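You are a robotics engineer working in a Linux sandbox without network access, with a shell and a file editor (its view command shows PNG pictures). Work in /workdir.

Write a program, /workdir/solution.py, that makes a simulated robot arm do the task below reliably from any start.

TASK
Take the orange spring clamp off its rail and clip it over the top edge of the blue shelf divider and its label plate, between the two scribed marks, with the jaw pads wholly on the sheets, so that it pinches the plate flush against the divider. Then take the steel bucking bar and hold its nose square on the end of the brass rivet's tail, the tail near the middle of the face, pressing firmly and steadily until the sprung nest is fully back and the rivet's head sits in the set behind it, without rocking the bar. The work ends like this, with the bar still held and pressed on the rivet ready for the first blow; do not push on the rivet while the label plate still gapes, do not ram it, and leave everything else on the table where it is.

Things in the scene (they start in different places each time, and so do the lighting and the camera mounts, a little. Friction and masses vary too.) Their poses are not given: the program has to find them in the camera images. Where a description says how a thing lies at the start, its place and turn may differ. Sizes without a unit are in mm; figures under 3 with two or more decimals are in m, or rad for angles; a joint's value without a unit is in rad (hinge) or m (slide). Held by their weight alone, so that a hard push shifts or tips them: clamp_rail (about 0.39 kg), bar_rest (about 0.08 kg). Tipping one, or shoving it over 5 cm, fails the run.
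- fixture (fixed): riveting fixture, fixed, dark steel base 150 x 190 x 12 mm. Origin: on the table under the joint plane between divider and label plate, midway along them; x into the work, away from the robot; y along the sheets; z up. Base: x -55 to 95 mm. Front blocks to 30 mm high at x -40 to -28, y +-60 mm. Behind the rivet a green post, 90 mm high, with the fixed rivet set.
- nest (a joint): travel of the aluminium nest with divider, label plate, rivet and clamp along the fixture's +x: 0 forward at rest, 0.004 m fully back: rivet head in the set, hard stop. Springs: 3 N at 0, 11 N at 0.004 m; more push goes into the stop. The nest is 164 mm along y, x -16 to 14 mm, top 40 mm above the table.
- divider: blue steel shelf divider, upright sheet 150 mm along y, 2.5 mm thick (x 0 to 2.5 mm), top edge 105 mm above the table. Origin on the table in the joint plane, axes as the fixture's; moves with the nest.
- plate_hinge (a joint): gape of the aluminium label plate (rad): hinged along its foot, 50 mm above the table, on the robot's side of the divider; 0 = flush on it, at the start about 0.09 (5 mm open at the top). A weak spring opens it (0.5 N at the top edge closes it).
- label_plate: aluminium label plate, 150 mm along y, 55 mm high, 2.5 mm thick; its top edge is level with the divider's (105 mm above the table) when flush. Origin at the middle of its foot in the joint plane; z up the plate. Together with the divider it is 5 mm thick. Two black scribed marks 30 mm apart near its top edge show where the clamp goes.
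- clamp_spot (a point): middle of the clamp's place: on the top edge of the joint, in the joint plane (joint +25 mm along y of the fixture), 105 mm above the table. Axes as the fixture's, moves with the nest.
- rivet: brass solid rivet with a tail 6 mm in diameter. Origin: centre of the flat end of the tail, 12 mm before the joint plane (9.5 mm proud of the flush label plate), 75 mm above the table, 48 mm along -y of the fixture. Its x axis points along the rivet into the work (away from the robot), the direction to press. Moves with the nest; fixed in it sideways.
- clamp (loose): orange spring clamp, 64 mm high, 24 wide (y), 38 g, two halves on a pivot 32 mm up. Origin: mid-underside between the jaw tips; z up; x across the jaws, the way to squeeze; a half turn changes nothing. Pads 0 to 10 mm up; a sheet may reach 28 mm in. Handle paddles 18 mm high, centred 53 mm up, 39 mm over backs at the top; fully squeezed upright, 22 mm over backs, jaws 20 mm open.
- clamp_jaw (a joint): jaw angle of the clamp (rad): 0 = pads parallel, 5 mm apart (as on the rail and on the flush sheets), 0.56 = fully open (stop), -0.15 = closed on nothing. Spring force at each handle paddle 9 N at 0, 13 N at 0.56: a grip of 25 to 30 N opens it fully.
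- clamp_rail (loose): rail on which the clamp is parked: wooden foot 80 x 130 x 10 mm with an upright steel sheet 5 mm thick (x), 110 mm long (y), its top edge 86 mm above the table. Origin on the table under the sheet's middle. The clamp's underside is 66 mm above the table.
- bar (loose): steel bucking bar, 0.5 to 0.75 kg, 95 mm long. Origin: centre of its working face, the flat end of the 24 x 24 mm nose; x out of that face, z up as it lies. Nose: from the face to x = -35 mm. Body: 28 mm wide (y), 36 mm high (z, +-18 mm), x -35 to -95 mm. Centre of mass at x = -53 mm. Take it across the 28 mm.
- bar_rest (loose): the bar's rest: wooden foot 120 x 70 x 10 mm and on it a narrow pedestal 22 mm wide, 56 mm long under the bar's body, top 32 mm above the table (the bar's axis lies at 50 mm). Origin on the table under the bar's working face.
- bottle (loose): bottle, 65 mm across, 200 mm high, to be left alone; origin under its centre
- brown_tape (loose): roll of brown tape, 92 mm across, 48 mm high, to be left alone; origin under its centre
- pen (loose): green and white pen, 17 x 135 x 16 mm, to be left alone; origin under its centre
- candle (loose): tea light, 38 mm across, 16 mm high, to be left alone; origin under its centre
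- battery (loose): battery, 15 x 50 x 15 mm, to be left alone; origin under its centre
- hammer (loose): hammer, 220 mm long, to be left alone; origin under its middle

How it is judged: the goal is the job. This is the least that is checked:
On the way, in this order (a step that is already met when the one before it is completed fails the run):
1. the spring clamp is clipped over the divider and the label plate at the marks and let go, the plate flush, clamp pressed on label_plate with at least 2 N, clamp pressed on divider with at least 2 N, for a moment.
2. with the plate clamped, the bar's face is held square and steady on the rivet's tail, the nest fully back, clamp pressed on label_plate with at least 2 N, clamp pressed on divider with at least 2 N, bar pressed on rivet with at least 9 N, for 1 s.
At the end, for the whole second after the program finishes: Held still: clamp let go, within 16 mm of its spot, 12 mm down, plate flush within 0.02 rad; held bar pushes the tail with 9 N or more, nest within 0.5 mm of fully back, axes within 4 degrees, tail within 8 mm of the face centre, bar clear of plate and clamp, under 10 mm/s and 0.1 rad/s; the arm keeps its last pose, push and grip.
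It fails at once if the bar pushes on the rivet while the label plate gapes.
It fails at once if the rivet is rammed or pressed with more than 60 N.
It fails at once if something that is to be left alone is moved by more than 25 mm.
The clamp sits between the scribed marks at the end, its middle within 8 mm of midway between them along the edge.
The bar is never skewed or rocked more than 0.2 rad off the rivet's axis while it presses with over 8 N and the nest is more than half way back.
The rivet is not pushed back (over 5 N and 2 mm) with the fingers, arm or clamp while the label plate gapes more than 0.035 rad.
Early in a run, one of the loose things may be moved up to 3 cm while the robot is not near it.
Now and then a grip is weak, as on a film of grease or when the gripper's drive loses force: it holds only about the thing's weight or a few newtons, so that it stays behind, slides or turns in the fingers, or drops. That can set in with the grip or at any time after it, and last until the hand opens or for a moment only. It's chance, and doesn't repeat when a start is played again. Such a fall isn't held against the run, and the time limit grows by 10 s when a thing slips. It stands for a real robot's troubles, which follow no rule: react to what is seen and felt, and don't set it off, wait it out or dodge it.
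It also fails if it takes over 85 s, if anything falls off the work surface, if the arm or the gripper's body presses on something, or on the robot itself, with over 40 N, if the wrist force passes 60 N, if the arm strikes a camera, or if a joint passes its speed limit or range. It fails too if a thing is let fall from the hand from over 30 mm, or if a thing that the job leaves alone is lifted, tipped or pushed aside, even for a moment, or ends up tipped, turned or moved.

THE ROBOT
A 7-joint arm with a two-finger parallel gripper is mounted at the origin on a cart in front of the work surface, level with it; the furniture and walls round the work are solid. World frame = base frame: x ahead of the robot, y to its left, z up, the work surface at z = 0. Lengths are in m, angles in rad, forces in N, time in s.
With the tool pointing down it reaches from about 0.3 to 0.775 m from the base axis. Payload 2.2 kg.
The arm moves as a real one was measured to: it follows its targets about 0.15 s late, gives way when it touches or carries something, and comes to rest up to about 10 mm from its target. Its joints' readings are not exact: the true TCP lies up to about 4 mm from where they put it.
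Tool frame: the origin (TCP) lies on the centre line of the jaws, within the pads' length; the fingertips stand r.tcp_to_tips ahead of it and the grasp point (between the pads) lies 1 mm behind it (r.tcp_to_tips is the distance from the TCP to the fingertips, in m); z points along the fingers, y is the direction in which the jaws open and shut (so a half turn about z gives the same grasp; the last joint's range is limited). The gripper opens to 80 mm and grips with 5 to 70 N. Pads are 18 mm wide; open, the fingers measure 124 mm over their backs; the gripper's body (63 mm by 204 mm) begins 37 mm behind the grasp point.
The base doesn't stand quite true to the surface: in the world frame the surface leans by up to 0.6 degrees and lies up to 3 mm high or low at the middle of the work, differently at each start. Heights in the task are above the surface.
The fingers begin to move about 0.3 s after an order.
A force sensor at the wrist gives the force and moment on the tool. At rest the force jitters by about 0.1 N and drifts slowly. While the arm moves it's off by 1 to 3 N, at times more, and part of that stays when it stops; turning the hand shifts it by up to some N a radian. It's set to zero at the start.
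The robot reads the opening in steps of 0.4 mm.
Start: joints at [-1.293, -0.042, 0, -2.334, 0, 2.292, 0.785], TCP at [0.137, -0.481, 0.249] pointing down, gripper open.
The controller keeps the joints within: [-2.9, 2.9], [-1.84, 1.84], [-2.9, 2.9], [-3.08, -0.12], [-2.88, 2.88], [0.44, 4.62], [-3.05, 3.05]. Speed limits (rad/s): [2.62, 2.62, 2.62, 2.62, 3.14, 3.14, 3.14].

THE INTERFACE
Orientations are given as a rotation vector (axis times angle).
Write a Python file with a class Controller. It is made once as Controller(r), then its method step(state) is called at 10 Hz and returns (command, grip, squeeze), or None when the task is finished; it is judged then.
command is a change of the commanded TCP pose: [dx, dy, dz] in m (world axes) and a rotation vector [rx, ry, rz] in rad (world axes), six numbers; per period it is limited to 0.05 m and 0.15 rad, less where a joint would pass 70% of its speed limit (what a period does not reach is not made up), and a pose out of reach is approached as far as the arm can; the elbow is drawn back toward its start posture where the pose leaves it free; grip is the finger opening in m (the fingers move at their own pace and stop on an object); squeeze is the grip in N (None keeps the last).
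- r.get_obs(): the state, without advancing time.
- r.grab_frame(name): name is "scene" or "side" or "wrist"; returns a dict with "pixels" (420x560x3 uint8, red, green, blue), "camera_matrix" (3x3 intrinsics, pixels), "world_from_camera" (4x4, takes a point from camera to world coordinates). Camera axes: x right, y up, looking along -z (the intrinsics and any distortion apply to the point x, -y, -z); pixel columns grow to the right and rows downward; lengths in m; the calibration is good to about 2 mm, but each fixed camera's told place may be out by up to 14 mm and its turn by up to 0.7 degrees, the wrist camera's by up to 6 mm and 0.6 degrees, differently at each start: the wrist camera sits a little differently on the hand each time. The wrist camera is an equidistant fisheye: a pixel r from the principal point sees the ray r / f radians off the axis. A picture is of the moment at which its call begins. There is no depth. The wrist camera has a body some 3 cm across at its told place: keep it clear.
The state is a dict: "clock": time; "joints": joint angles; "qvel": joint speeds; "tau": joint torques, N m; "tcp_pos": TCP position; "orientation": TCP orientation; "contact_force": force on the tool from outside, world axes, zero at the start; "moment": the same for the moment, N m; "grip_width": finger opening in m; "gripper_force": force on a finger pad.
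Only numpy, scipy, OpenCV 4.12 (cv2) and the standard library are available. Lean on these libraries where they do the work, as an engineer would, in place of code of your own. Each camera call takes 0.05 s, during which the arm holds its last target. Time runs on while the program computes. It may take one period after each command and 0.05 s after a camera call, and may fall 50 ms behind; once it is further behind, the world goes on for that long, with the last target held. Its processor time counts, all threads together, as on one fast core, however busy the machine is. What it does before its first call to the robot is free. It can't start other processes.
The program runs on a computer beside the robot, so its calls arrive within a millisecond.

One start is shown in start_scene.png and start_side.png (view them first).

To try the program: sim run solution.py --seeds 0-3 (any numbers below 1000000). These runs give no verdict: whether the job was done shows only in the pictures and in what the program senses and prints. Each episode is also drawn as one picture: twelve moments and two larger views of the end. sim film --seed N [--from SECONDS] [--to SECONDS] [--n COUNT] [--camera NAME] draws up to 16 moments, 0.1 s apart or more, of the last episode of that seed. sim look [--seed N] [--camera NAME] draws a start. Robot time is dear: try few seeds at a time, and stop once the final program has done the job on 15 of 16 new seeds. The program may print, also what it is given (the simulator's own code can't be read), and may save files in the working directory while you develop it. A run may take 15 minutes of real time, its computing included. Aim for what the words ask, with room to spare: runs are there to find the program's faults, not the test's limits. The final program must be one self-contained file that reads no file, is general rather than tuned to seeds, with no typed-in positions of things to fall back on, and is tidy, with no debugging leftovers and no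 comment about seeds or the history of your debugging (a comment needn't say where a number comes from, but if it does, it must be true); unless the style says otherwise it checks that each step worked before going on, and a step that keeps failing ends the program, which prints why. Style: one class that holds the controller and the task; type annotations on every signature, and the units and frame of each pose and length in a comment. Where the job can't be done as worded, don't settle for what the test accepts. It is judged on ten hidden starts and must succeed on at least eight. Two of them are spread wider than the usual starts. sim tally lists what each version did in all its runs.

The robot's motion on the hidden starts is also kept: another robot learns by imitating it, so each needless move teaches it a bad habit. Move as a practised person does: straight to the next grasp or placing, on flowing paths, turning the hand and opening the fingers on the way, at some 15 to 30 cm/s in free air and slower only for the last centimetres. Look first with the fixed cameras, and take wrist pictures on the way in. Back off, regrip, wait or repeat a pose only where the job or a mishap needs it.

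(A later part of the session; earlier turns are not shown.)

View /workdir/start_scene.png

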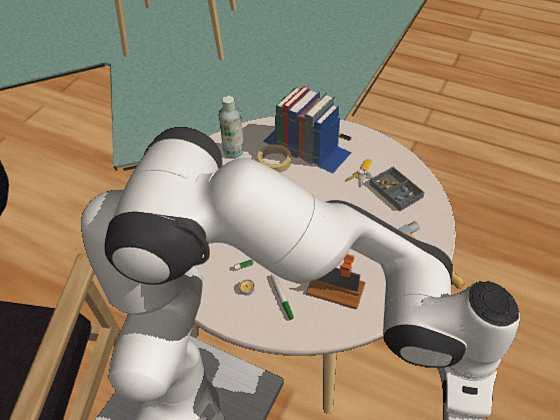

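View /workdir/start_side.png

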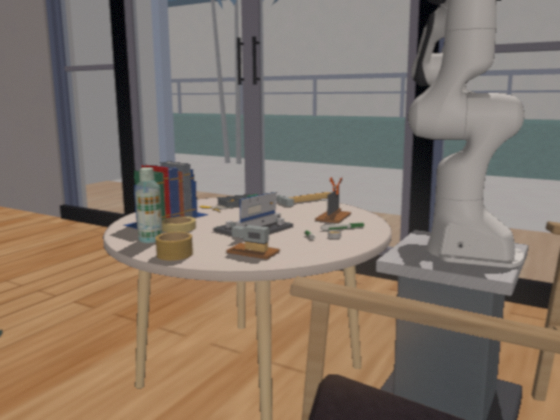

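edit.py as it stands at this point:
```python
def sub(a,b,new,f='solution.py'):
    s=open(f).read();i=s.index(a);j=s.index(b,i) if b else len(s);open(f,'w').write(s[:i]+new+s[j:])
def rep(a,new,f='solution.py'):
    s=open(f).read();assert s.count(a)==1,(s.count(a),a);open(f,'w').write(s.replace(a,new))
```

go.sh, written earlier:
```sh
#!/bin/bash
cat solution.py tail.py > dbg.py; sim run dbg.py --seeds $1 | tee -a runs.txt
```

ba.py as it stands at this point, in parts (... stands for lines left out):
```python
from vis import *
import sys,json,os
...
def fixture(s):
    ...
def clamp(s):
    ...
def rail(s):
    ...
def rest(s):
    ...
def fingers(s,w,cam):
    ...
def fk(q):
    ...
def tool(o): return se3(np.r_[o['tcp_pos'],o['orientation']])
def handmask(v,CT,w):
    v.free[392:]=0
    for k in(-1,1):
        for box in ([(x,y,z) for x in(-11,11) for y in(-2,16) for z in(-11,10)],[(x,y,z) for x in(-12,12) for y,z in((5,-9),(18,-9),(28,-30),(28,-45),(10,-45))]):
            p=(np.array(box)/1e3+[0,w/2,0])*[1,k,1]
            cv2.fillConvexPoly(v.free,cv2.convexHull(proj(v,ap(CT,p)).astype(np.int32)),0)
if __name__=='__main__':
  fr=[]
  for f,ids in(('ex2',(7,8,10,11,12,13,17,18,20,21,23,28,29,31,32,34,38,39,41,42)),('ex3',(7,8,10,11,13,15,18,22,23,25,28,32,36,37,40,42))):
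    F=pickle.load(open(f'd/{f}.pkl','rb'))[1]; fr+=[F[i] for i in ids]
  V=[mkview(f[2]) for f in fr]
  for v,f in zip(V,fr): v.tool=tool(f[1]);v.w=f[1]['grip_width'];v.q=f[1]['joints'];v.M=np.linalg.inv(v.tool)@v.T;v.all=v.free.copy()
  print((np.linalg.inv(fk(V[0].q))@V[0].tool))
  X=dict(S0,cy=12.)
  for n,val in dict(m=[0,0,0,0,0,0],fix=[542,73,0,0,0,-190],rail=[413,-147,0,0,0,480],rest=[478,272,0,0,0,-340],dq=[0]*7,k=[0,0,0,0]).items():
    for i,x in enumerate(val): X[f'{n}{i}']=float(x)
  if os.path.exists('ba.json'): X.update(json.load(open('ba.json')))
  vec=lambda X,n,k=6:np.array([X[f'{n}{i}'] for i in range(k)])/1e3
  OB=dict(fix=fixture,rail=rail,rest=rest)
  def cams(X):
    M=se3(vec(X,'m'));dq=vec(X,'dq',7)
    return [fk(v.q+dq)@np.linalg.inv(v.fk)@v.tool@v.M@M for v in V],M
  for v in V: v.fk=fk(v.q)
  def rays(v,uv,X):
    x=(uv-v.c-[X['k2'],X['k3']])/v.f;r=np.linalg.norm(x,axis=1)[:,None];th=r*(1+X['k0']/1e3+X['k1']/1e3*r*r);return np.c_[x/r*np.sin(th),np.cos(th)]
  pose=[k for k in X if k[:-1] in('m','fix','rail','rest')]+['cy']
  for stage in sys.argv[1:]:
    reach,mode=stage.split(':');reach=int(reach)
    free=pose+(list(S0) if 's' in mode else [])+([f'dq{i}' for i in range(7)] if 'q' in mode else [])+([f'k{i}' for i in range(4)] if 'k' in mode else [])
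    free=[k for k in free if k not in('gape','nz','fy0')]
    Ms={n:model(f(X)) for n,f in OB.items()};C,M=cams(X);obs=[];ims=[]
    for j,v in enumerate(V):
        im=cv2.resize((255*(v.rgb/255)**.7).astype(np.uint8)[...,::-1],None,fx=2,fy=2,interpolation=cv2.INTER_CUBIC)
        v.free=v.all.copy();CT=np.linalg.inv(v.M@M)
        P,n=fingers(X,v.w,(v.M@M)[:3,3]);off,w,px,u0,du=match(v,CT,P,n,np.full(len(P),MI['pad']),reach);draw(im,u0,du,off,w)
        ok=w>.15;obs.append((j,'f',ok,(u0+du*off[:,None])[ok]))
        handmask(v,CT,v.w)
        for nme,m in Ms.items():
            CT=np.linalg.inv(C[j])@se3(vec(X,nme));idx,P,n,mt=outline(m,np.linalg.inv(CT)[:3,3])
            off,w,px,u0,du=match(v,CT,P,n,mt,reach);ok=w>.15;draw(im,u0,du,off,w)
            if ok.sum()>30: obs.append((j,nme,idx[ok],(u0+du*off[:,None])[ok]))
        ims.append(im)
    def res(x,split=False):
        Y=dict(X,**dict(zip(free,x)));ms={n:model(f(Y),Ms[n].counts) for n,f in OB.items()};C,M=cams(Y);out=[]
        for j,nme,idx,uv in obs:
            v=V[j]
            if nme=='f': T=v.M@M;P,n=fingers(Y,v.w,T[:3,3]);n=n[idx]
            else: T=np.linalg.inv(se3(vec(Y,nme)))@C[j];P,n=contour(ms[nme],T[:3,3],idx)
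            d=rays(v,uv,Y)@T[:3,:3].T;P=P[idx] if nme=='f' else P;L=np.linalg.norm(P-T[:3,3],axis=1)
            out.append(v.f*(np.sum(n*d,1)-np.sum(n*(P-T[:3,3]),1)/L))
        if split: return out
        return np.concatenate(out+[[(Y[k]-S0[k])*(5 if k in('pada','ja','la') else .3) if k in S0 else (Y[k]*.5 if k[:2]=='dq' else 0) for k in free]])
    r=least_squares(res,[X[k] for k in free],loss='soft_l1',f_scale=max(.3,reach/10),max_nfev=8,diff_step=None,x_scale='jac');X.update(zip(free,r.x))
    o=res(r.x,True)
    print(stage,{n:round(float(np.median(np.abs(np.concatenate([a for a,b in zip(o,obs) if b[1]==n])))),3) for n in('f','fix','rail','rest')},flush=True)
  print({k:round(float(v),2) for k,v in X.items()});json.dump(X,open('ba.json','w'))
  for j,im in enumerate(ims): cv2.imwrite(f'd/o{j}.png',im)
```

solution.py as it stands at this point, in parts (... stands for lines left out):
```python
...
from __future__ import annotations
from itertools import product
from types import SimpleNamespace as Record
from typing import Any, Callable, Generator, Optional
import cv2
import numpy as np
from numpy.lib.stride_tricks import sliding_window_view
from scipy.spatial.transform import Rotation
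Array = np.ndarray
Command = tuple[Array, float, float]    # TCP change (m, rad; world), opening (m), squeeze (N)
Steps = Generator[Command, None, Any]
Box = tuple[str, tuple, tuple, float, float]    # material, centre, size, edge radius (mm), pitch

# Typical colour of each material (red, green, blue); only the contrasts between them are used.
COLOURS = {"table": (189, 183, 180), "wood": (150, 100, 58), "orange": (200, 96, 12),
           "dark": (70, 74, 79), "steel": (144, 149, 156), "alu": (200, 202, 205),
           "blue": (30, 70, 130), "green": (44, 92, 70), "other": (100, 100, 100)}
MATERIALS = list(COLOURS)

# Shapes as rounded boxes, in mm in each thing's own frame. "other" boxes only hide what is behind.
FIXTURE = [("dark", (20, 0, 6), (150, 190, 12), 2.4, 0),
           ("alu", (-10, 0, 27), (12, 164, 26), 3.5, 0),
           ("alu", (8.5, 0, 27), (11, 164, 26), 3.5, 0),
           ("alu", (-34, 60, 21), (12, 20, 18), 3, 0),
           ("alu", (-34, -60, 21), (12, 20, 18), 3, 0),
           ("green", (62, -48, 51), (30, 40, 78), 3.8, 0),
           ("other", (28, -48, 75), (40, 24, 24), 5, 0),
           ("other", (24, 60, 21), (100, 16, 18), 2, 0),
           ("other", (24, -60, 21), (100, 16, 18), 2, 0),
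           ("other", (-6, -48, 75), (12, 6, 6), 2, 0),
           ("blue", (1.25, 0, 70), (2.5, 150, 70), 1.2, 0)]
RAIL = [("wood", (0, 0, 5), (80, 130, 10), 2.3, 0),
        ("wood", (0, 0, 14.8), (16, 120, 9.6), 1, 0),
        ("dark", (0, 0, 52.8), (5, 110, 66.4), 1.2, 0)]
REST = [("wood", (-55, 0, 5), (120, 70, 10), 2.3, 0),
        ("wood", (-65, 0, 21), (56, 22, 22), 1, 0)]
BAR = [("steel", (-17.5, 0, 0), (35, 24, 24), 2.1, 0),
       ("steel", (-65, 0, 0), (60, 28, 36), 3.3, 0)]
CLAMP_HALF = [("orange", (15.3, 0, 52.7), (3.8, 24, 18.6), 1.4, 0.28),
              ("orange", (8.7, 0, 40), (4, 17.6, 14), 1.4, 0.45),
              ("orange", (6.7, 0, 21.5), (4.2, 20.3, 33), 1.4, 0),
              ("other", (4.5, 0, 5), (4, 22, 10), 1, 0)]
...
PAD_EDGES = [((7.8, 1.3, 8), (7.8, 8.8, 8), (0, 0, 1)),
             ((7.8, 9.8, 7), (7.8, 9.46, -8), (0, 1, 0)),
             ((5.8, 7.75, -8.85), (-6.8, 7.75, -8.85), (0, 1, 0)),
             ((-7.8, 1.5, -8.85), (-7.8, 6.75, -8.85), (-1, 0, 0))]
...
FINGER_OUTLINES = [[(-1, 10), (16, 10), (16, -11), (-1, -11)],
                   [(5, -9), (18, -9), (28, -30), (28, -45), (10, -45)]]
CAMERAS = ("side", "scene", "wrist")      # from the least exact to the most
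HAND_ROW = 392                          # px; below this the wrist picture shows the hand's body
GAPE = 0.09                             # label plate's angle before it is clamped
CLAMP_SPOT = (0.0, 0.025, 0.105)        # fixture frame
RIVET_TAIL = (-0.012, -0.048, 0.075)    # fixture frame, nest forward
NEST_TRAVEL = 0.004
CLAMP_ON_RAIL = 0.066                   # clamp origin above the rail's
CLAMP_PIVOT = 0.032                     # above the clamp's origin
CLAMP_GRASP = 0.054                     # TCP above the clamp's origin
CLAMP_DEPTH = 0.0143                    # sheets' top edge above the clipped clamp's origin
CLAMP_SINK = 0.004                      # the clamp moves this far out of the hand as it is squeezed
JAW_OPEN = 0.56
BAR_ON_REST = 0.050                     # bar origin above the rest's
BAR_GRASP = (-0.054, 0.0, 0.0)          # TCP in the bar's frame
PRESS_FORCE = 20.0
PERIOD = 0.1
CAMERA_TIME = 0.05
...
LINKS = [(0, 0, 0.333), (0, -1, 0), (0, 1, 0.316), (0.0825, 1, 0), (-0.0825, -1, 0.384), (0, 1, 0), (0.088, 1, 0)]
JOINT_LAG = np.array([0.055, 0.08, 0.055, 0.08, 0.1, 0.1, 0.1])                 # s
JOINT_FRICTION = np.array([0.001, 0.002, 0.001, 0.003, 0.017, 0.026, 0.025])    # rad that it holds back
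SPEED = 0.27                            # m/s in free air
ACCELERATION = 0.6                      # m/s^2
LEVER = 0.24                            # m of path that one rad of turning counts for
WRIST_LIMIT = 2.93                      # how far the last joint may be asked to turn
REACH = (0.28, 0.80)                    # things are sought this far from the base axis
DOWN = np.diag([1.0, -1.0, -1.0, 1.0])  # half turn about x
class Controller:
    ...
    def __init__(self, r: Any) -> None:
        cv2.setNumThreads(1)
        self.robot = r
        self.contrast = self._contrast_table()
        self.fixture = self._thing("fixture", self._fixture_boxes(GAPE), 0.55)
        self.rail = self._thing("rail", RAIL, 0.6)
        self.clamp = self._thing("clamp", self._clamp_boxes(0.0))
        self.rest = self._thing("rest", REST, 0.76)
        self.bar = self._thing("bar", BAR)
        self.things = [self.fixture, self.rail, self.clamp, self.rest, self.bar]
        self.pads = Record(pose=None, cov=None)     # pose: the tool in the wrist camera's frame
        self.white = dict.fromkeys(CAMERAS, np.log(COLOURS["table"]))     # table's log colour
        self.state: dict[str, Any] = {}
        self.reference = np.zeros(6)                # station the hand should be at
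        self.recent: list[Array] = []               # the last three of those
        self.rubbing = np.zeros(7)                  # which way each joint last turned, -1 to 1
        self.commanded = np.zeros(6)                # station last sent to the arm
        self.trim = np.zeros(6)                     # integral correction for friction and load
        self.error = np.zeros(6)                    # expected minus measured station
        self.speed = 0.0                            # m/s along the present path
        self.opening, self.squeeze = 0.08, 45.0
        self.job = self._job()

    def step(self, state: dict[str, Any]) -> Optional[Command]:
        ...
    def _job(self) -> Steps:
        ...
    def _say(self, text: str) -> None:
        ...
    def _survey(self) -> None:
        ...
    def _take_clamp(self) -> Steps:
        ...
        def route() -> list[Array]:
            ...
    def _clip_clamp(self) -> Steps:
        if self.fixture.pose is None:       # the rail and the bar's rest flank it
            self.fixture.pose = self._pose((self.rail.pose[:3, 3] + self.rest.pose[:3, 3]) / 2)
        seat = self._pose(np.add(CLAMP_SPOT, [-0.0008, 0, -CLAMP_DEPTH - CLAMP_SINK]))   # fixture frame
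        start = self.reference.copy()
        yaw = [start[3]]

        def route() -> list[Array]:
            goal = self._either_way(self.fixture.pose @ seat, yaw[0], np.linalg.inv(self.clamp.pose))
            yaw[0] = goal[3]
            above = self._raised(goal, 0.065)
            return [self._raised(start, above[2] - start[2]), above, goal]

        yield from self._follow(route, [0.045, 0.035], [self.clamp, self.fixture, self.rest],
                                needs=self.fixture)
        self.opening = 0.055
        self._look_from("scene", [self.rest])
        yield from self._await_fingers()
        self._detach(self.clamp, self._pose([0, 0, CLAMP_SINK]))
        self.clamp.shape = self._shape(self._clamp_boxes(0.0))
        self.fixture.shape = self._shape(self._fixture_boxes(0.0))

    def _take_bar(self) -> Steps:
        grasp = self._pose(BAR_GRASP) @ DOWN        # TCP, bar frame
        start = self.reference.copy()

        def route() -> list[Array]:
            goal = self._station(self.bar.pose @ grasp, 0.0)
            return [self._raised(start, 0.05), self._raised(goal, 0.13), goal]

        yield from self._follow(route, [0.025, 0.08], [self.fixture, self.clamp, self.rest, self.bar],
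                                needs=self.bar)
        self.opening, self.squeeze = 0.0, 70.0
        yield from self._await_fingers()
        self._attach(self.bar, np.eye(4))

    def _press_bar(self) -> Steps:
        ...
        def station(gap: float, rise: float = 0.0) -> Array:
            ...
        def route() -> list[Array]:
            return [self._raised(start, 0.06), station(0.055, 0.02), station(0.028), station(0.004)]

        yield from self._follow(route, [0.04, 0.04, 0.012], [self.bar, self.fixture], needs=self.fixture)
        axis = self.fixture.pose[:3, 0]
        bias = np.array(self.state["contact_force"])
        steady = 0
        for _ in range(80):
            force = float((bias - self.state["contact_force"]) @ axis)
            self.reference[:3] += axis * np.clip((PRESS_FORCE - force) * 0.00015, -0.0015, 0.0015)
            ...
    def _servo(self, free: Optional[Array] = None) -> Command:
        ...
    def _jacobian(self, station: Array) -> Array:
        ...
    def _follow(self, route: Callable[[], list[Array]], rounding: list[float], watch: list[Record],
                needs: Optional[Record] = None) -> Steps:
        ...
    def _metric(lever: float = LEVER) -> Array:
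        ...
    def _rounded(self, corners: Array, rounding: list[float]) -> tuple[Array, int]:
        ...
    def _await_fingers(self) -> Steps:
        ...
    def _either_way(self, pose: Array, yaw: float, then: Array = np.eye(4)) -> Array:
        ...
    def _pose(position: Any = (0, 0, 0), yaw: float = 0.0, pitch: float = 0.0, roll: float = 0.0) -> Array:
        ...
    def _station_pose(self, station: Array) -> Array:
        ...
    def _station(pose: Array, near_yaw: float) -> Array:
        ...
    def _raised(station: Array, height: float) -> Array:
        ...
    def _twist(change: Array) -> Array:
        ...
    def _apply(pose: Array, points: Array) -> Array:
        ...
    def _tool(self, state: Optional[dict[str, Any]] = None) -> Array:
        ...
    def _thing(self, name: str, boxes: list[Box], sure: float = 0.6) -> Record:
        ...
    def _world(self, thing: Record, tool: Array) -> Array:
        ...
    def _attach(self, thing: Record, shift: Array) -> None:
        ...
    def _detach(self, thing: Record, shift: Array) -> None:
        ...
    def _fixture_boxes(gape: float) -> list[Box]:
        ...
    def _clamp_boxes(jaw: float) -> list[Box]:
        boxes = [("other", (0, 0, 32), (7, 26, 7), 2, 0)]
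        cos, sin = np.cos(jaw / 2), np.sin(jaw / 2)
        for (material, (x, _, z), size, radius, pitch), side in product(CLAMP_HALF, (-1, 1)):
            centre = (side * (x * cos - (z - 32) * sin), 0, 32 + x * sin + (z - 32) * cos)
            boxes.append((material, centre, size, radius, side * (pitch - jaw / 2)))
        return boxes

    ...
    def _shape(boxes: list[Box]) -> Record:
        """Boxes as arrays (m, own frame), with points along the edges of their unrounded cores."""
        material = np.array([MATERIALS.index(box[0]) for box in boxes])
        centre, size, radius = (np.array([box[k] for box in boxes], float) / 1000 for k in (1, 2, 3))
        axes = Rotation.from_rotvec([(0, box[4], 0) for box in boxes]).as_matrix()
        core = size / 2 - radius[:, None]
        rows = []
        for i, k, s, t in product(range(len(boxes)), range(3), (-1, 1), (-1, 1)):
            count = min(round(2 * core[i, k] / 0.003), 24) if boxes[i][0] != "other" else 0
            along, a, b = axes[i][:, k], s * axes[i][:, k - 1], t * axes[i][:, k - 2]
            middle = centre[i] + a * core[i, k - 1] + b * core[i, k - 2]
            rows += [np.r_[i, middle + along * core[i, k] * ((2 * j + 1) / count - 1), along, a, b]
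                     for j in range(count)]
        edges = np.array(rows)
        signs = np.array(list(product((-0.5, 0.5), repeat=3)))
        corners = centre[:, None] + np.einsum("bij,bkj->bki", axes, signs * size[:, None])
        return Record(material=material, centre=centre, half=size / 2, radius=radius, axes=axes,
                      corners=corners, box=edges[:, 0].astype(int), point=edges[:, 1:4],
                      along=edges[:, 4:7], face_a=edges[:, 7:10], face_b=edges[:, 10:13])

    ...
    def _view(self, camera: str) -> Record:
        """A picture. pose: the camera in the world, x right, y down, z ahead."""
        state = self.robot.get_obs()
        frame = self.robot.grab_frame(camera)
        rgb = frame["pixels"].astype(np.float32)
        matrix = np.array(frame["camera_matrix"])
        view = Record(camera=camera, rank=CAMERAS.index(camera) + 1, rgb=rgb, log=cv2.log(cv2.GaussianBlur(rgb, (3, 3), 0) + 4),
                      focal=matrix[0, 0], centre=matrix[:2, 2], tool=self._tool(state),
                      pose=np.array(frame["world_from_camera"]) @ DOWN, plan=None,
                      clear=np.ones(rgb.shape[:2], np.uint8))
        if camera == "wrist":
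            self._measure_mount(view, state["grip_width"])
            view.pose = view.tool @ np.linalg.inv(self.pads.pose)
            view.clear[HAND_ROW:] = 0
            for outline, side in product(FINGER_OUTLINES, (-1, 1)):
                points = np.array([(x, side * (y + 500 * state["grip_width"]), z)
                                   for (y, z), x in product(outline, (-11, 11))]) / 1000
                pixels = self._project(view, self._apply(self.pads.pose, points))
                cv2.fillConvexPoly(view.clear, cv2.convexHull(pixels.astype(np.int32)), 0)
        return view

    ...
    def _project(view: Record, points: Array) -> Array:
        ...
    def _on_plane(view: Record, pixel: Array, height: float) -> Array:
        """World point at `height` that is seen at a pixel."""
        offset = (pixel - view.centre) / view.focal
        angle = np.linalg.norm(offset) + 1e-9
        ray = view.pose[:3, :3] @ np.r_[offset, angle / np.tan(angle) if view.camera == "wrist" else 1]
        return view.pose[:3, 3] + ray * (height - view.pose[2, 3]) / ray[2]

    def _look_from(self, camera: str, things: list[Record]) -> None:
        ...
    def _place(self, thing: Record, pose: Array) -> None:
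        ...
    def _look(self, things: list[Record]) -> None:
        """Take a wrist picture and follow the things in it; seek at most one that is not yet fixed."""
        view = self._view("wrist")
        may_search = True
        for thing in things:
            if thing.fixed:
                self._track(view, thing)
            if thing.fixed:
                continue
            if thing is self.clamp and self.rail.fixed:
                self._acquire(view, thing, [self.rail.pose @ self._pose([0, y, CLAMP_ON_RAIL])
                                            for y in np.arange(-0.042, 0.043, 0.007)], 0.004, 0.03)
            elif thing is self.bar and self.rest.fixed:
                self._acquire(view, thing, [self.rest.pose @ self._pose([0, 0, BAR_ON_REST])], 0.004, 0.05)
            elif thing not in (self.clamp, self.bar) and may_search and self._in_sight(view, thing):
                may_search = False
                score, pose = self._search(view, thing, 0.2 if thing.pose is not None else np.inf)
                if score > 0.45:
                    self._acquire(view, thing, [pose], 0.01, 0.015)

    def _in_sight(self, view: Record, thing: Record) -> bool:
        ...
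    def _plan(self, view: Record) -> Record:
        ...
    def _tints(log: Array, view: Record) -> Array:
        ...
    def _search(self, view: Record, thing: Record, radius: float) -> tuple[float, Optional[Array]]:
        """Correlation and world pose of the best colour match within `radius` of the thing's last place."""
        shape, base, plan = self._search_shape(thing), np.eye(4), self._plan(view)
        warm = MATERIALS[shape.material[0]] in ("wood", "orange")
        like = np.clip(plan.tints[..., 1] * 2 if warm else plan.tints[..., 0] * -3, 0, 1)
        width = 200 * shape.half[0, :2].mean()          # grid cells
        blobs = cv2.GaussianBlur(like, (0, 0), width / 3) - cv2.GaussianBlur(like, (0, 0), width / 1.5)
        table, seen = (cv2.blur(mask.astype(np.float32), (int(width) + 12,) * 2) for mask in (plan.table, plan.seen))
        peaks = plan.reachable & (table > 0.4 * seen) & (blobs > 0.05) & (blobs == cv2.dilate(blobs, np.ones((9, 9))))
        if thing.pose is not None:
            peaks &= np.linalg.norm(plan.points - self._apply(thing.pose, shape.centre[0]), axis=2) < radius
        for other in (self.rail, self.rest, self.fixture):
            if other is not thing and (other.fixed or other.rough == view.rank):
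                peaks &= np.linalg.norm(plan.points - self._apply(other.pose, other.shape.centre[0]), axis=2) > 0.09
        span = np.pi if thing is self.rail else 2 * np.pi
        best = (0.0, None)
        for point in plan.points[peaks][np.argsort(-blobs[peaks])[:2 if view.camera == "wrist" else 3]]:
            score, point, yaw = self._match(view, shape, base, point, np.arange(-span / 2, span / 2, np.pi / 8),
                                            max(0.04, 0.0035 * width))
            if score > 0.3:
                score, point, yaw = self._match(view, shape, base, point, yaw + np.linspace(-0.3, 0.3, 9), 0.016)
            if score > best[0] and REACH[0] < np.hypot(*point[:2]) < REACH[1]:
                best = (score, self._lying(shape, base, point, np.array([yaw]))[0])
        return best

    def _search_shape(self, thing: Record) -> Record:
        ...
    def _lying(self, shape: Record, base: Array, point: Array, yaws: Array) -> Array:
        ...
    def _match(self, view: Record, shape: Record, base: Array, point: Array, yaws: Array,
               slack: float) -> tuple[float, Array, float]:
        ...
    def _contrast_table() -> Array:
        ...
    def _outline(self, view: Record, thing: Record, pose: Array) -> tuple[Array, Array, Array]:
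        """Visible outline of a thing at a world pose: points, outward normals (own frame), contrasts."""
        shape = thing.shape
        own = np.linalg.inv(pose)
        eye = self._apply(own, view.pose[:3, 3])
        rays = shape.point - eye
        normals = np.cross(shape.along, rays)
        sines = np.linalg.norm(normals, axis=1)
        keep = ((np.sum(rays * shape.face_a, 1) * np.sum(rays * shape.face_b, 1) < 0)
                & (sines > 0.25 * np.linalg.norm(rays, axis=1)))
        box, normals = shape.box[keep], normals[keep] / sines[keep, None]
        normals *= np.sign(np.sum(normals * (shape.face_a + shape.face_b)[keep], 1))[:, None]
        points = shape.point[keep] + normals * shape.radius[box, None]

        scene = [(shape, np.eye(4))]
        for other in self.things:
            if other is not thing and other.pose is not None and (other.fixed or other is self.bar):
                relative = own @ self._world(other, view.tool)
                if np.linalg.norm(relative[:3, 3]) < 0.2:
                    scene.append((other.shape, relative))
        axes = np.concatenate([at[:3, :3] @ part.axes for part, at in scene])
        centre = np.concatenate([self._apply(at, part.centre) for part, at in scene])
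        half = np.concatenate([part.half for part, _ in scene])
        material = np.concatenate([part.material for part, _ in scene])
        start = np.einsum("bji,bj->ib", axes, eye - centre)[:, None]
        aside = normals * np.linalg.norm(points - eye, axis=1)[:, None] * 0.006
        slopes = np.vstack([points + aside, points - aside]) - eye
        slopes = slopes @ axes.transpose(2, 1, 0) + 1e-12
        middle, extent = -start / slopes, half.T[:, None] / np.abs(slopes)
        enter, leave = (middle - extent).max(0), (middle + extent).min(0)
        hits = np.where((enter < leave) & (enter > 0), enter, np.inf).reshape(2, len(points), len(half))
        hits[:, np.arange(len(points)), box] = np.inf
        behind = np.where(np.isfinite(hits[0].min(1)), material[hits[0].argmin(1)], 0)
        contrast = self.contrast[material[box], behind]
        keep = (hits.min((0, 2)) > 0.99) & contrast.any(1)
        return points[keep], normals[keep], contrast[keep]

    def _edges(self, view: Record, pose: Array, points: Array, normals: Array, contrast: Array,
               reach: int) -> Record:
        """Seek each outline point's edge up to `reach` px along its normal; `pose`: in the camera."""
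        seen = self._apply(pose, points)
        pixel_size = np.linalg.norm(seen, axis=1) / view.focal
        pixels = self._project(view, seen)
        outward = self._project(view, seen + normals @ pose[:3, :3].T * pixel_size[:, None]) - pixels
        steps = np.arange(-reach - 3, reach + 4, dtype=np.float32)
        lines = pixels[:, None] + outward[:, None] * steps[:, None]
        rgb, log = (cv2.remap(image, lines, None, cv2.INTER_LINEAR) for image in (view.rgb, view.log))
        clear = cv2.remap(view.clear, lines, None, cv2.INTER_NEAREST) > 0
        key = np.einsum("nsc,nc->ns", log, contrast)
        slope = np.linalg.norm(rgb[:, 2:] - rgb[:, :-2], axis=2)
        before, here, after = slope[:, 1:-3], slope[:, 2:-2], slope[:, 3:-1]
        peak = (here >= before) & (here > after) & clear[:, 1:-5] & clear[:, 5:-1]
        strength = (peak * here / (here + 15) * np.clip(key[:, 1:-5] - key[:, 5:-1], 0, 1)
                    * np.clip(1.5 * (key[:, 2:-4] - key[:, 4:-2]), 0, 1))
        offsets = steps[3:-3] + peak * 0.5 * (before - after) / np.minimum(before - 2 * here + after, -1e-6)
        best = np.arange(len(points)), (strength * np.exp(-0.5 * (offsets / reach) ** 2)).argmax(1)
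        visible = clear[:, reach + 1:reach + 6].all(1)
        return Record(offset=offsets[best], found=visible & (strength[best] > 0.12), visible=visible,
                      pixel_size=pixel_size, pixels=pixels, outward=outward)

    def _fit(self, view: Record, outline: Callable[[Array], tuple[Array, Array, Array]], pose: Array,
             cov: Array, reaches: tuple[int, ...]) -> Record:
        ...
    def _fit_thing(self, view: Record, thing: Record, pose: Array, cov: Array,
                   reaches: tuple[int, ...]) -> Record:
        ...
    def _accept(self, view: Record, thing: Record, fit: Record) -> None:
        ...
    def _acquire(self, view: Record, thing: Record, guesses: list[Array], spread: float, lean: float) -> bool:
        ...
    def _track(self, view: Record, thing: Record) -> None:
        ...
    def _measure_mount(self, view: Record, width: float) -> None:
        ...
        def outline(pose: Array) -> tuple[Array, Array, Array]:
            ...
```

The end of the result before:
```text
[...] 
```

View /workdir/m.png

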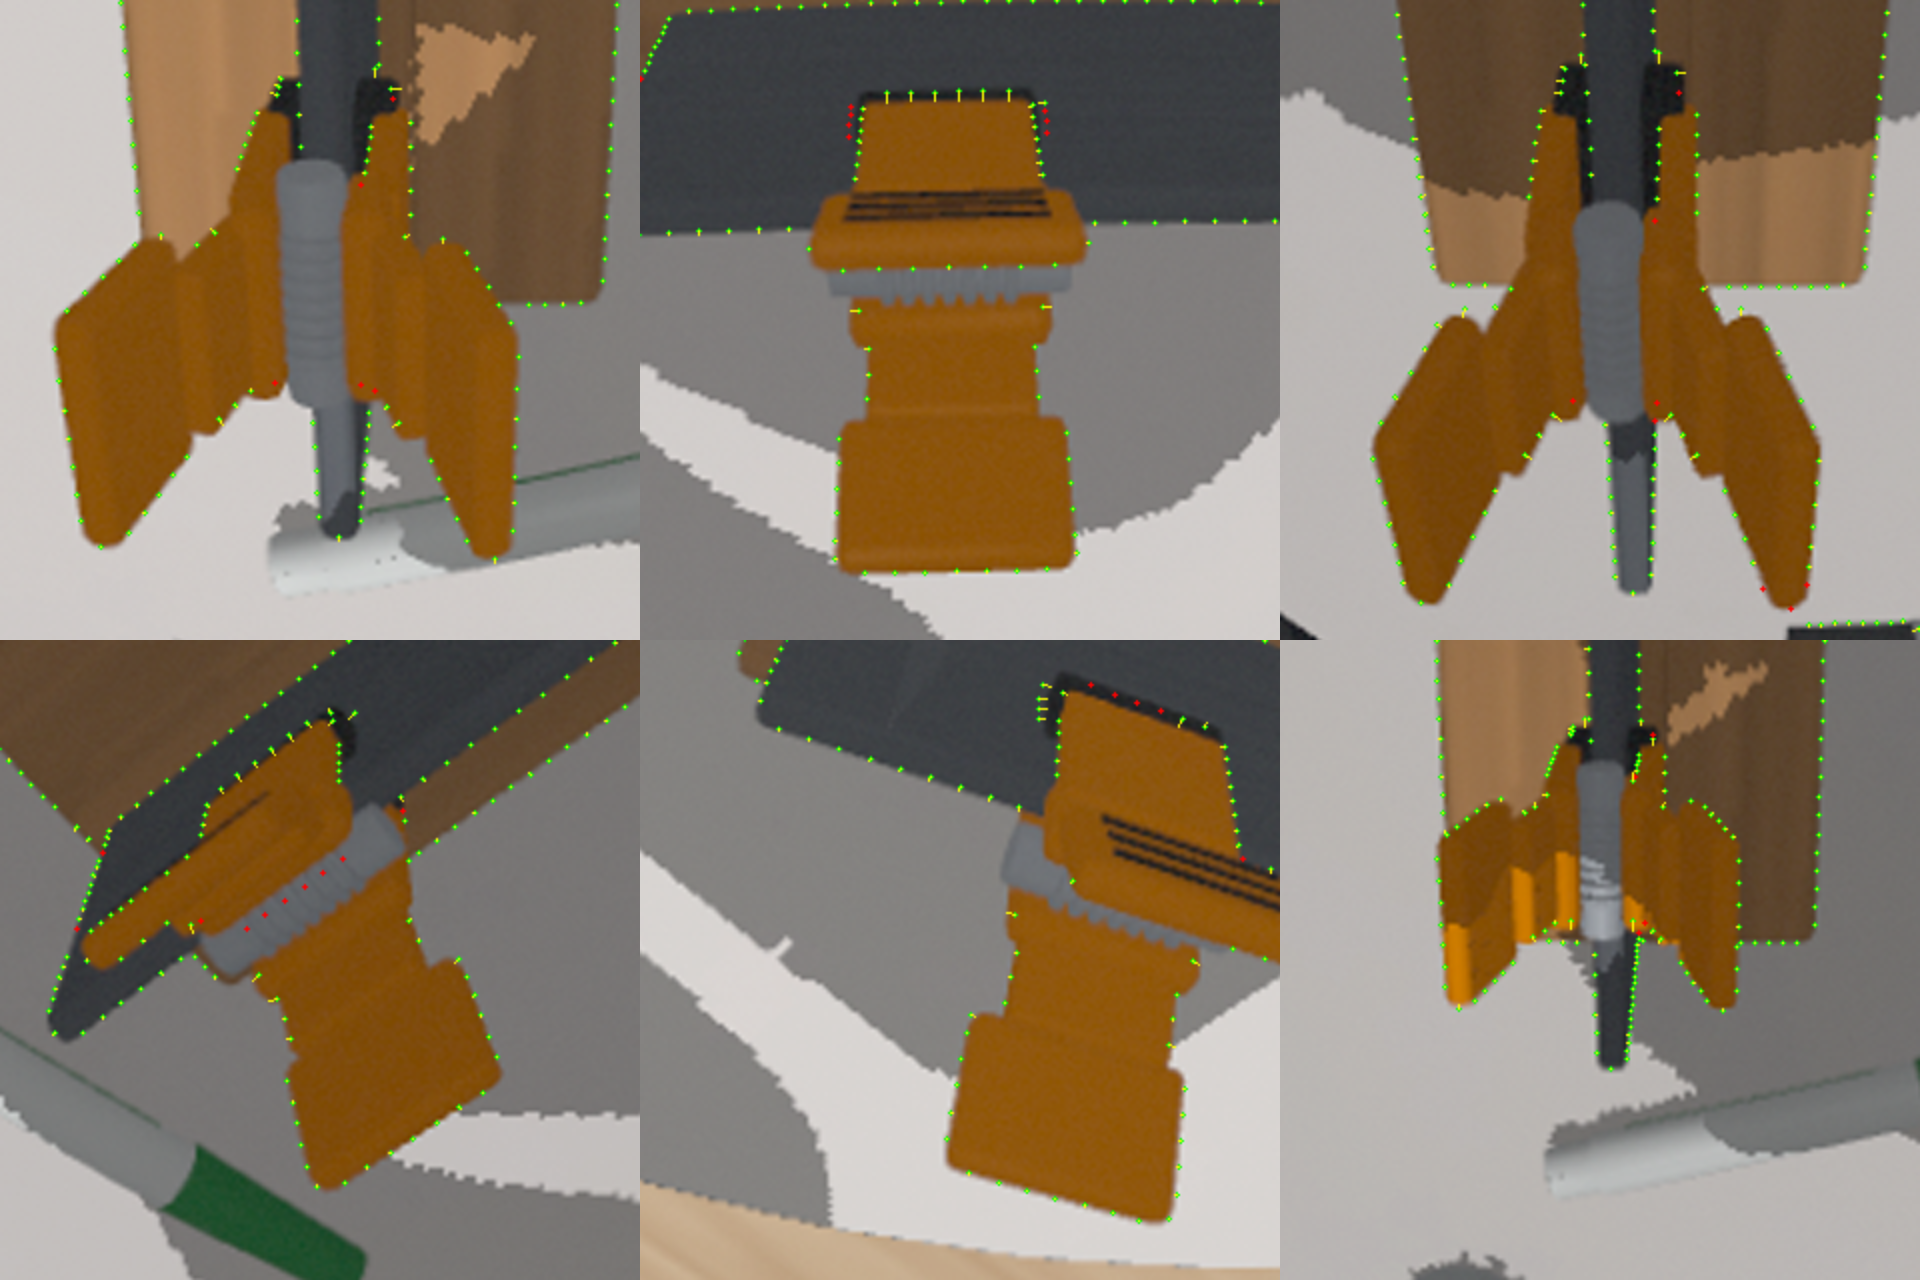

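```bash
cd /workdir; export OMP_NUM_THREADS=1; python3 - <<'E'
from edit import *
sub("    r=least_squares(res","    o=res(r.x",'''    x=np.array([X[k] for k in free],float)
    for it in range(3):
        r0=res(x);J=np.array([(res(x+1e-3*e)-r0)/1e-3 for e in np.eye(len(x))]).T;dx=0*x
        for _ in range(6):
            w=1/(1+((r0+J@dx)/(reach/4))**2);w[-len(x):]=1;dx=-np.linalg.solve((J.T*w)@J+.01*np.eye(len(x)),(J.T*w)@r0)
        x=x+dx
    r=NS(x=x);X.update(zip(free,r.x))
''',"ba.py")
rep("(8 if k in('pada','ja','la') else 1.)","(8 if k in('pada','ja','la') else .5)","ba.py")
rep("    free=[k for k in free if k not in(","    free=[k for k in free if k[:4]!='rest' and k not in('bx','by','bz','bl','nl','rbar','rnose',","ba.py")
E
python3 ba.py 5:sq 4:sq 3:sq 3:sq 2:sq | sed 's/.*| //'; python3 -c "
import cv2,numpy as np
I=[cv2.resize(cv2.imread(f'd/o{j}.png')[y:y+320,x:x+320],None,fx=2,fy=2) for j,x,y in((3,310,380),(24,380,200),(26,350,330),(23,320,240),(25,320,240),(1,330,300))]
cv2.imwrite('m.png',np.vstack([np.hstack(I[i:i+3]) for i in (0,3)]))"
```

View /workdir/m.png

```text
[[ 1.     -0.     -0.     -0.    ]
 [ 0.      1.     -0.     -0.    ]
 [ 0.      0.      1.      0.0008]
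 [ 0.      0.      0.      1.    ]]
5:sq {'f': 0.158, 'fix': 0.195, 'rail': 0.14}
4:sq {'f': 0.141, 'fix': 0.185, 'rail': 0.127}
3:sq {'f': 0.137, 'fix': 0.175, 'rail': 0.122}
3:sq {'f': 0.139, 'fix': 0.173, 'rail': 0.122}
2:sq {'f': 0.132, 'fix': 0.161, 'rail': 0.117}
{'hx': 5.73, 'hz': 32.76, 'ht': 5.31, 'hw': 21.54, 'hh': 9.08, 'qt': 4.79, 'qw': 22.13, 'bx': -0.01, 'by': 0.8, 'bz': 0.62, 'bl': 60.22, 'nl': 34.97, 'rh': 9.78, 'rx': 16.32, 'ry': 118.92, 'rb': 3.07, 'rn': 3.82, 'px': 62.08, 'pw': 29.77, 'pl': 39.89, 'rp': 4.25, 'nz': 40.0, 'bw': 20.51, 'rw': 2.99, 'restx': -55.29, 'rbar': 3.33, 'rnose': 2.08, 'rs': 1.43, 'gape': 0.09, 'padx': 15.39, 'padz': 52.48, 'padh': 18.06, 'padt': 3.76, 'padw': 23.78, 'pada': 0.27, 'rc': 1.15, 'jx': 6.75, 'jz': 21.11, 'jh': 27.2, 'jt': 4.04, 'jw': 19.93, 'ja': 0.0, 'lx': 8.61, 'lz': 39.22, 'lh': 14.89, 'lt': 4.1, 'lw': 18.04, 'la': 0.31, 'fa': 8.25, 'fy0': 0.3, 'fy1': 9.5, 'fz1': -9.0, 'fy2': 7.89, 'fz2': -7.88, 'fy3': 9.54, 'fy4': 7.9, 'cy': 11.67, 'm0': -2.78, 'm1': -4.57, 'm2': 2.87, 'm3': 0.07, 'm4': 6.77, 'm5': 5.34, 'fix0': 543.68, 'fix1': 71.39, 'fix2': 0.82, 'fix3': 6.7, 'fix4': -0.4, 'fix5': -213.54, 'rail0': 417.73, 'rail1': -147.82, 'rail2': -0.5, 'rail3': 6.12, 'rail4': -0.85, 'rail5': 463.49, 'rest0': 493.58, 'rest1': 281.82, 'rest2': 3.16, 'rest3': 0.43, 'rest4': -1.47, 'rest5': -361.52, 'dq0': 0.0, 'dq1': 2.21, 'dq2': 1.35, 'dq3': -2.44, 'dq4': -1.64, 'dq5': 3.72, 'dq6': 6.55, 'k0': 0.0, 'k1': 0.0, 'k2': 0.0, 'k3': 0.0}
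```

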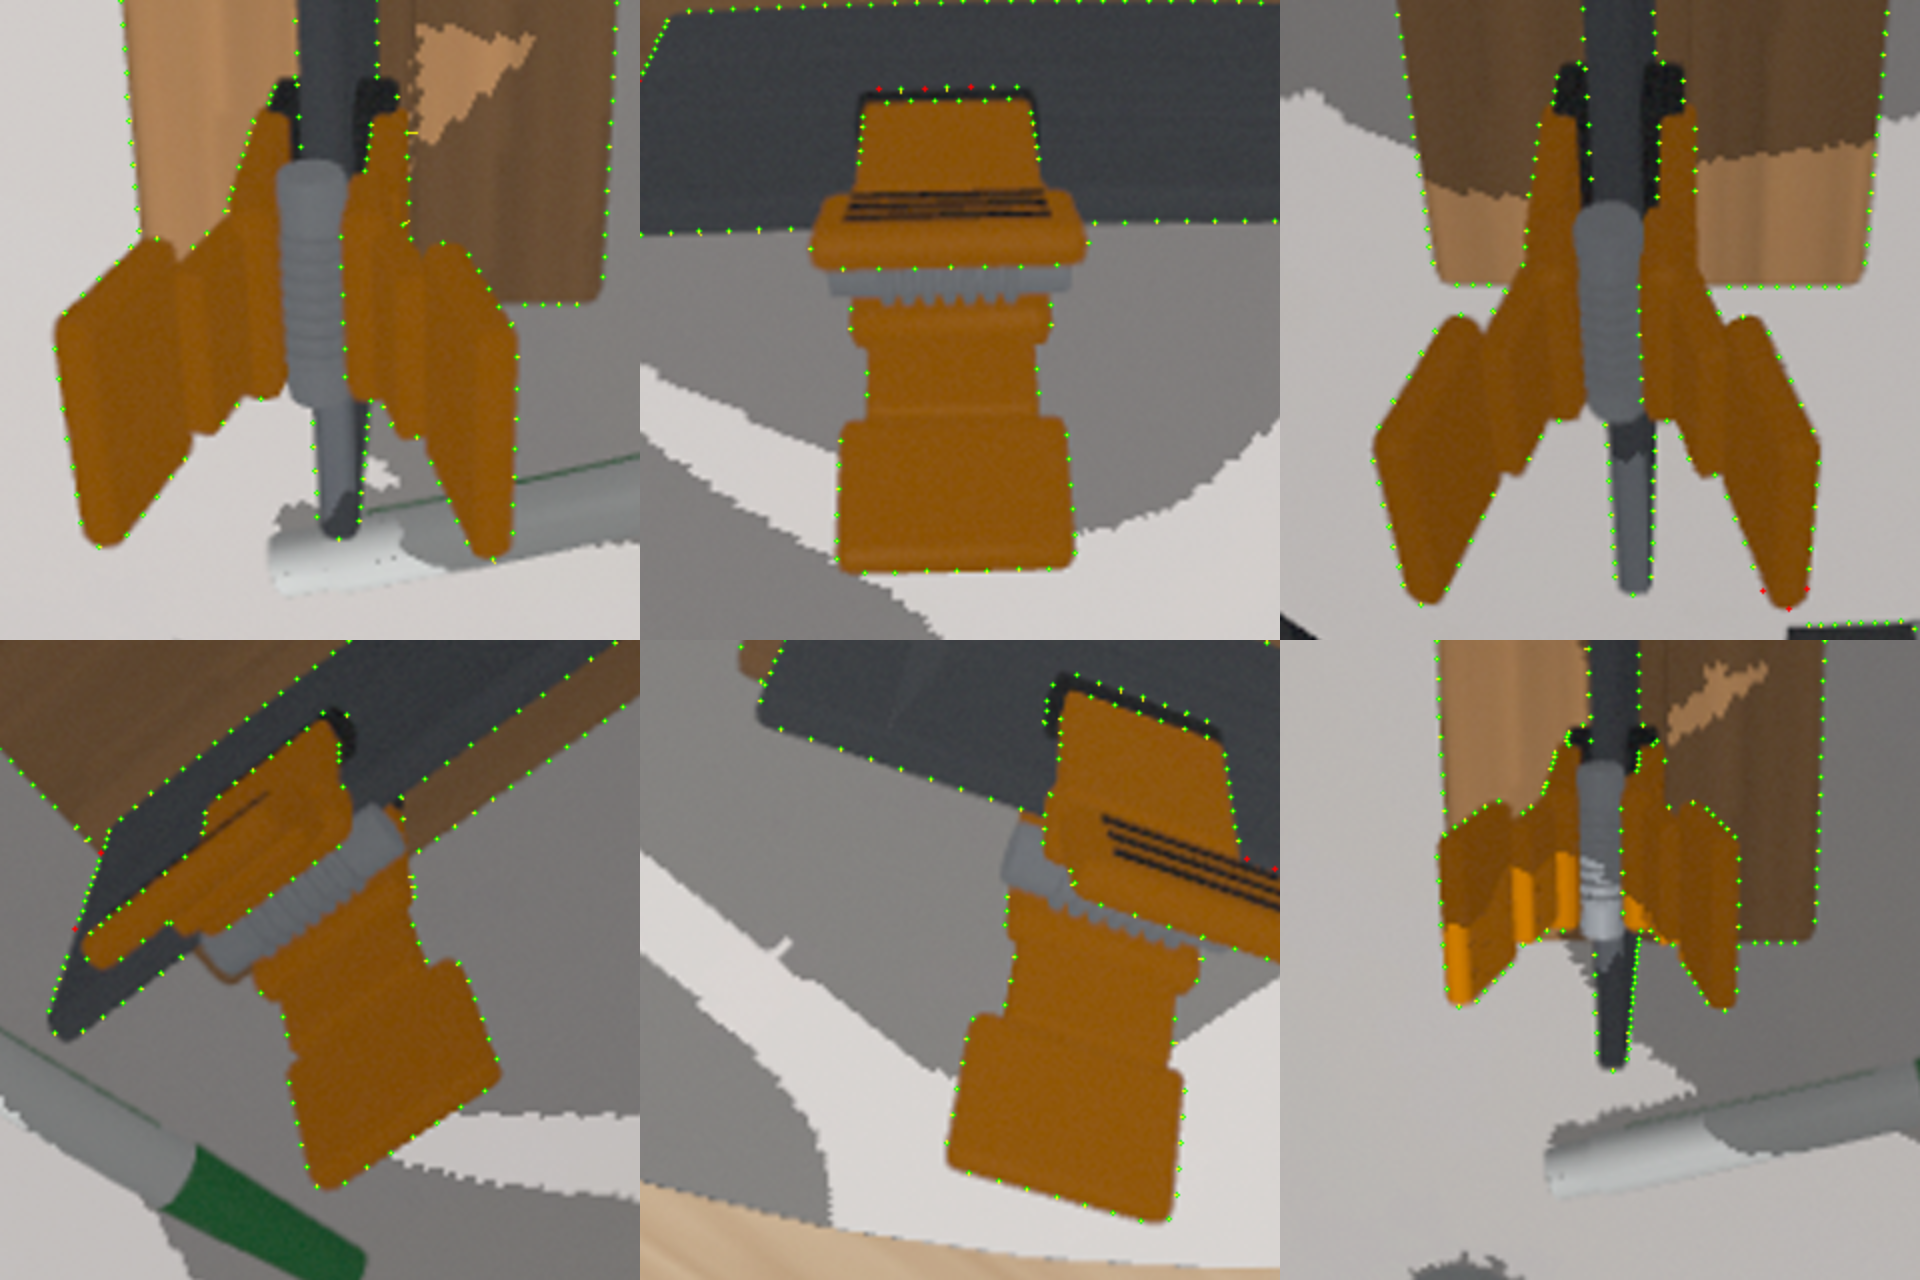

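```bash
cd /workdir; python3 - <<'E'
from edit import *
sub("FIXTURE = [","CAMERAS =",'''FIXTURE = [("dark", (20, 0, 6), (150, 190, 12), 3, 0),
           ("alu", (-10, 0, 27), (12, 164, 26), 3.8, 0),
           ("alu", (8.5, 0, 27), (11, 164, 26), 3.8, 0),
           ("alu", (-34, 60, 21), (12, 20.5, 18), 3.8, 0),
           ("alu", (-34, -60, 21), (12, 20.5, 18), 3.8, 0),
           ("green", (62, -48, 51), (30, 40, 78), 4.2, 0),
           ("other", (28, -48, 75), (40, 24, 24), 5, 0),
           ("other", (24, 60, 21), (100, 16, 18), 2, 0),
           ("other", (24, -60, 21), (100, 16, 18), 2, 0),
           ("other", (-6, -48, 75), (12, 6, 6), 2, 0),
           ("blue", (1.25, 0, 70), (2.5, 150, 70), 1.2, 0)]
RAIL = [("wood", (0, 0, 5), (80, 130, 10), 3, 0),
        ("wood", (0, 0, 15), (16, 119, 10), 1, 0),
        ("dark", (0, 0, 53), (5, 110, 66), 1.4, 0)]
REST = [("wood", (-55, 0, 5), (120, 70, 10), 3, 0),
        ("wood", (-65, 0, 21), (56, 22, 22), 1, 0)]
BAR = [("steel", (-17.5, 0, 0), (35, 24, 24), 2.1, 0),
       ("steel", (-65, 0, 0), (60, 28, 36), 3.3, 0)]
CLAMP_HALF = [("orange", (15.4, 0, 52.5), (3.8, 23.8, 18), 1.15, 0.275),
              ("orange", (8.6, 0, 39.2), (4.1, 18, 14.9), 1.15, 0.31),
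              ("orange", (5.7, 0, 32.8), (5.3, 21.5, 9.1), 1.15, 0),
              ("orange", (6.75, 0, 21.1), (4, 20, 27.2), 1.15, 0),
              ("black", (4.9, 0, 5), (4.8, 22.1, 10), 1, 0)]
# One finger, in the tool frame with y counted from the pad's face.
FINGER = [("black", (0, 4.8, 0), (16.5, 9.5, 16), 0, 0),
          ("other", (0, 12.5, 0), (18, 6, 16), 0, 0),
          ("other", (0, 14, -14), (19, 12, 12), 0, 0),
          ("other", (0, 20, -32), (21, 20, 26), 0, 0)]
# Straight edges of its pad, likewise: two ends and the outward direction.
PAD_EDGES = [((8.25, 1.3, 8), (8.25, 8.5, 8), (0, 0, 1)),
             ((8.25, 9.5, 7), (8.25, 9.5, -7), (0, 1, 0)),
             ((6.25, 7.9, -7.9), (-7.25, 7.9, -7.9), (0, 1, 0)),
             ((-8.25, 1.5, -7.9), (-8.25, 6.9, -7.9), (-1, 0, 0))]
''')
rep('"other": (100, 100, 100)}','"black": (45, 46, 50),\n           "other": (100, 100, 100)}')
rep("(7, 26, 7), 2, 0)]","(6, 26, 6), 3, 0)]")
rep('count = min(round(2 * core[i, k] / 0.003), 24) if','count = int(np.clip(round(2 * core[i, k] / 0.0025), 1, 24)) if')
rep("        self.pads = Record(","        self.finger = self._shape(FINGER)\n        self.pads = Record(")
sub('''            view.clear[HAND_ROW:] = 0''',"        return view\n",'''            view.fingers = [self._pose([0, side * state["grip_width"] / 2, 0], yaw)
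                            for side, yaw in ((1, 0), (-1, np.pi))]
            view.past_hand[HAND_ROW:] = view.clear[HAND_ROW:] = 0
            for finger, corners in product(view.fingers, self.finger.corners):
                pixels = self._project(view, self._apply(self.pads.pose @ finger, corners))
                cv2.fillConvexPoly(view.clear, cv2.convexHull(pixels.astype(np.int32)), 0)
            view.clear = cv2.erode(view.clear, np.ones((3, 3)))
''')
rep("clear=np.ones(rgb.shape[:2], np.uint8))","clear=np.ones(rgb.shape[:2], np.uint8), past_hand=np.ones(rgb.shape[:2], np.uint8))")
rep("scene = [(shape, np.eye(4))]","scene = [(shape, np.eye(4))] + [(self.finger, own @ view.tool @ finger) for finger in view.fingers]")
rep("cv2.remap(view.clear, lines,","cv2.remap(view.past_hand, lines,")
rep('''        span = np.pi if thing is self.rail else 2 * np.pi
''','''        span = {"fixture": 0.75 * np.pi, "rail": np.pi}.get(thing.name, 2 * np.pi)
''')
rep('''            self.reference[:3] += axis * np.clip((PRESS_FORCE - force) * 0.00015, -0.0015, 0.0015)''','''            self.reference[:3] += axis * np.clip((PRESS_FORCE - force) * 0.0004, -0.003, 0.003 if force > 2.5 else 0.0015)''')
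rep('''        self._attach(self.bar, np.eye(4))
''','''        self._attach(self.bar, np.eye(4))
        self.trim[2] += 0.007
''')
rep("np.arange(-0.042, 0.043, 0.007)], 0.004, 0.03)","np.arange(-0.042, 0.043, 0.007)], 0.004, 0.015)")
rep('''        self._detach(self.clamp, self._pose([0, 0, CLAMP_SINK]))
''','''        self._detach(self.clamp, self._pose([0, 0, CLAMP_SINK]))
        self.rail.fixed = False
''')
E
cat >> an.py <<'E'
def rel(A,B):
    p=np.linalg.inv(A)@B;y=Ro.from_matrix(p[:3,:3]).as_euler('ZYX');return np.r_[p[:3,3]*1e3,y*1e3].round(1)
def summ(n):
    log,fr,fits=load(n);print('==',n,'T',round(log[-1]['st']['clock'],1))
    prev=None
    for L in log:
        cur=(L['th']['clamp'][2],L['th']['bar'][2])
        if prev and cur!=prev: print('  t %.1f held'%L['st']['clock'],cur,'w %.1f'%(L['st']['grip_width']*1e3),'err',((L['ref'][:3]-L['st']['tcp_pos'])*1e3).round(1),'q7 %.2f'%L['st']['joints'][6],'ref',L['ref'].round(2))
        prev=cur
    fx=None;out=[]
    for i,nm,f,tool,held in fits:
        if nm=='fixture' and f.share>.55: fx=f.pose
        if nm=='clamp' and not held and fx is not None and np.linalg.norm(rel(fx,f.pose)[:2])<60: out.append((rel(fx,f.pose),round(f.share,2)))
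    for o in out[:3]: print('  clamp on fix',*o)
    for nm in('clamp','bar'):
        H=[(np.linalg.inv(tool)@f.pose@S.DOWN,f.share,f.count) for i,n2,f,tool,held in fits if n2==nm and held]
        if H: print('  ',nm,'in hand',rel(np.eye(4),H[0][0]),rel(np.eye(4),H[-1][0]),' '.join('%.2f'%h[1] for h in H))
E
./go.sh 1-8
```

```text
seed 1: ran (12.3 s)
  peaks (forces smoothed over 0.04 s; joint_speed as a share of its limit): {'wrist_N': 2.56, 'joint_speed': 0.32}
  printed:
    Stopped at 11.0 s: the wrist camera does not find the fixture
    log d/r18219_1798.pkl
seed 2: ran (31.5 s)
  peaks (forces smoothed over 0.04 s; joint_speed as a share of its limit): {'wrist_N': 32.77, 'joint_speed': 0.24}
  printed:
     30.2 s  done
    log d/r18338_1793.pkl
seed 3: ran (32.55 s)
  peaks (forces smoothed over 0.04 s; joint_speed as a share of its limit): {'wrist_N': 29.27, 'joint_speed': 0.34}
  printed:
     31.2 s  done
    log d/r18279_1795.pkl
seed 4: ran (12.5 s, 0.1 s of it while the program computed)
  peaks (forces smoothed over 0.04 s; joint_speed as a share of its limit): {'wrist_N': 3.1, 'joint_speed': 0.33}
  printed:
    Stopped at 11.2 s: the wrist camera does not find the fixture
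    log d/r18229_1796.pkl
seed 5: ran (8.25 s)
  peaks (forces smoothed over 0.04 s; joint_speed as a share of its limit): {'wrist_N': 2.06, 'joint_speed': 0.29}
  printed:
    Stopped at 7.0 s: the wrist camera does not find the clamp
    log d/r18260_1827.pkl
seed 6: ran (8.5 s)
  peaks (forces smoothed over 0.04 s; joint_speed as a share of its limit): {'wrist_N': 2.16, 'joint_speed': 0.31}
  printed:
    Stopped at 7.2 s: the wrist camera does not find the clamp
    log d/r18266_1836.pkl
seed 7: ran (31.75 s)
  peaks (forces smoothed over 0.04 s; joint_speed as a share of its limit): {'wrist_N': 30.32, 'joint_speed': 0.32}
  printed:
     30.4 s  done
    log d/r18378_1844.pkl
seed 8: ran (8.15 s)
  peaks (forces smoothed over 0.04 s; joint_speed as a share of its limit): {'wrist_N': 2.08, 'joint_speed': 0.31}
  printed:
    Stopped at 6.8 s: the wrist camera does not find the clamp
    log d/r18335_1852.pkl
seed 1 drawn, picture: /workdir/pics/film_14_1.png
seed 2 drawn, picture: /workdir/pics/film_14_2.png
seed 3 drawn, picture: /workdir/pics/film_14_3.png
seed 4 drawn, picture: /workdir/pics/film_14_4.png
seed 5 drawn, picture: /workdir/pics/film_14_5.png
seed 6 drawn, picture: /workdir/pics/film_14_6.png
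seed 7 drawn, picture: /workdir/pics/film_14_7.png
seed 8 drawn, picture: /workdir/pics/film_14_8.png
8 run
```

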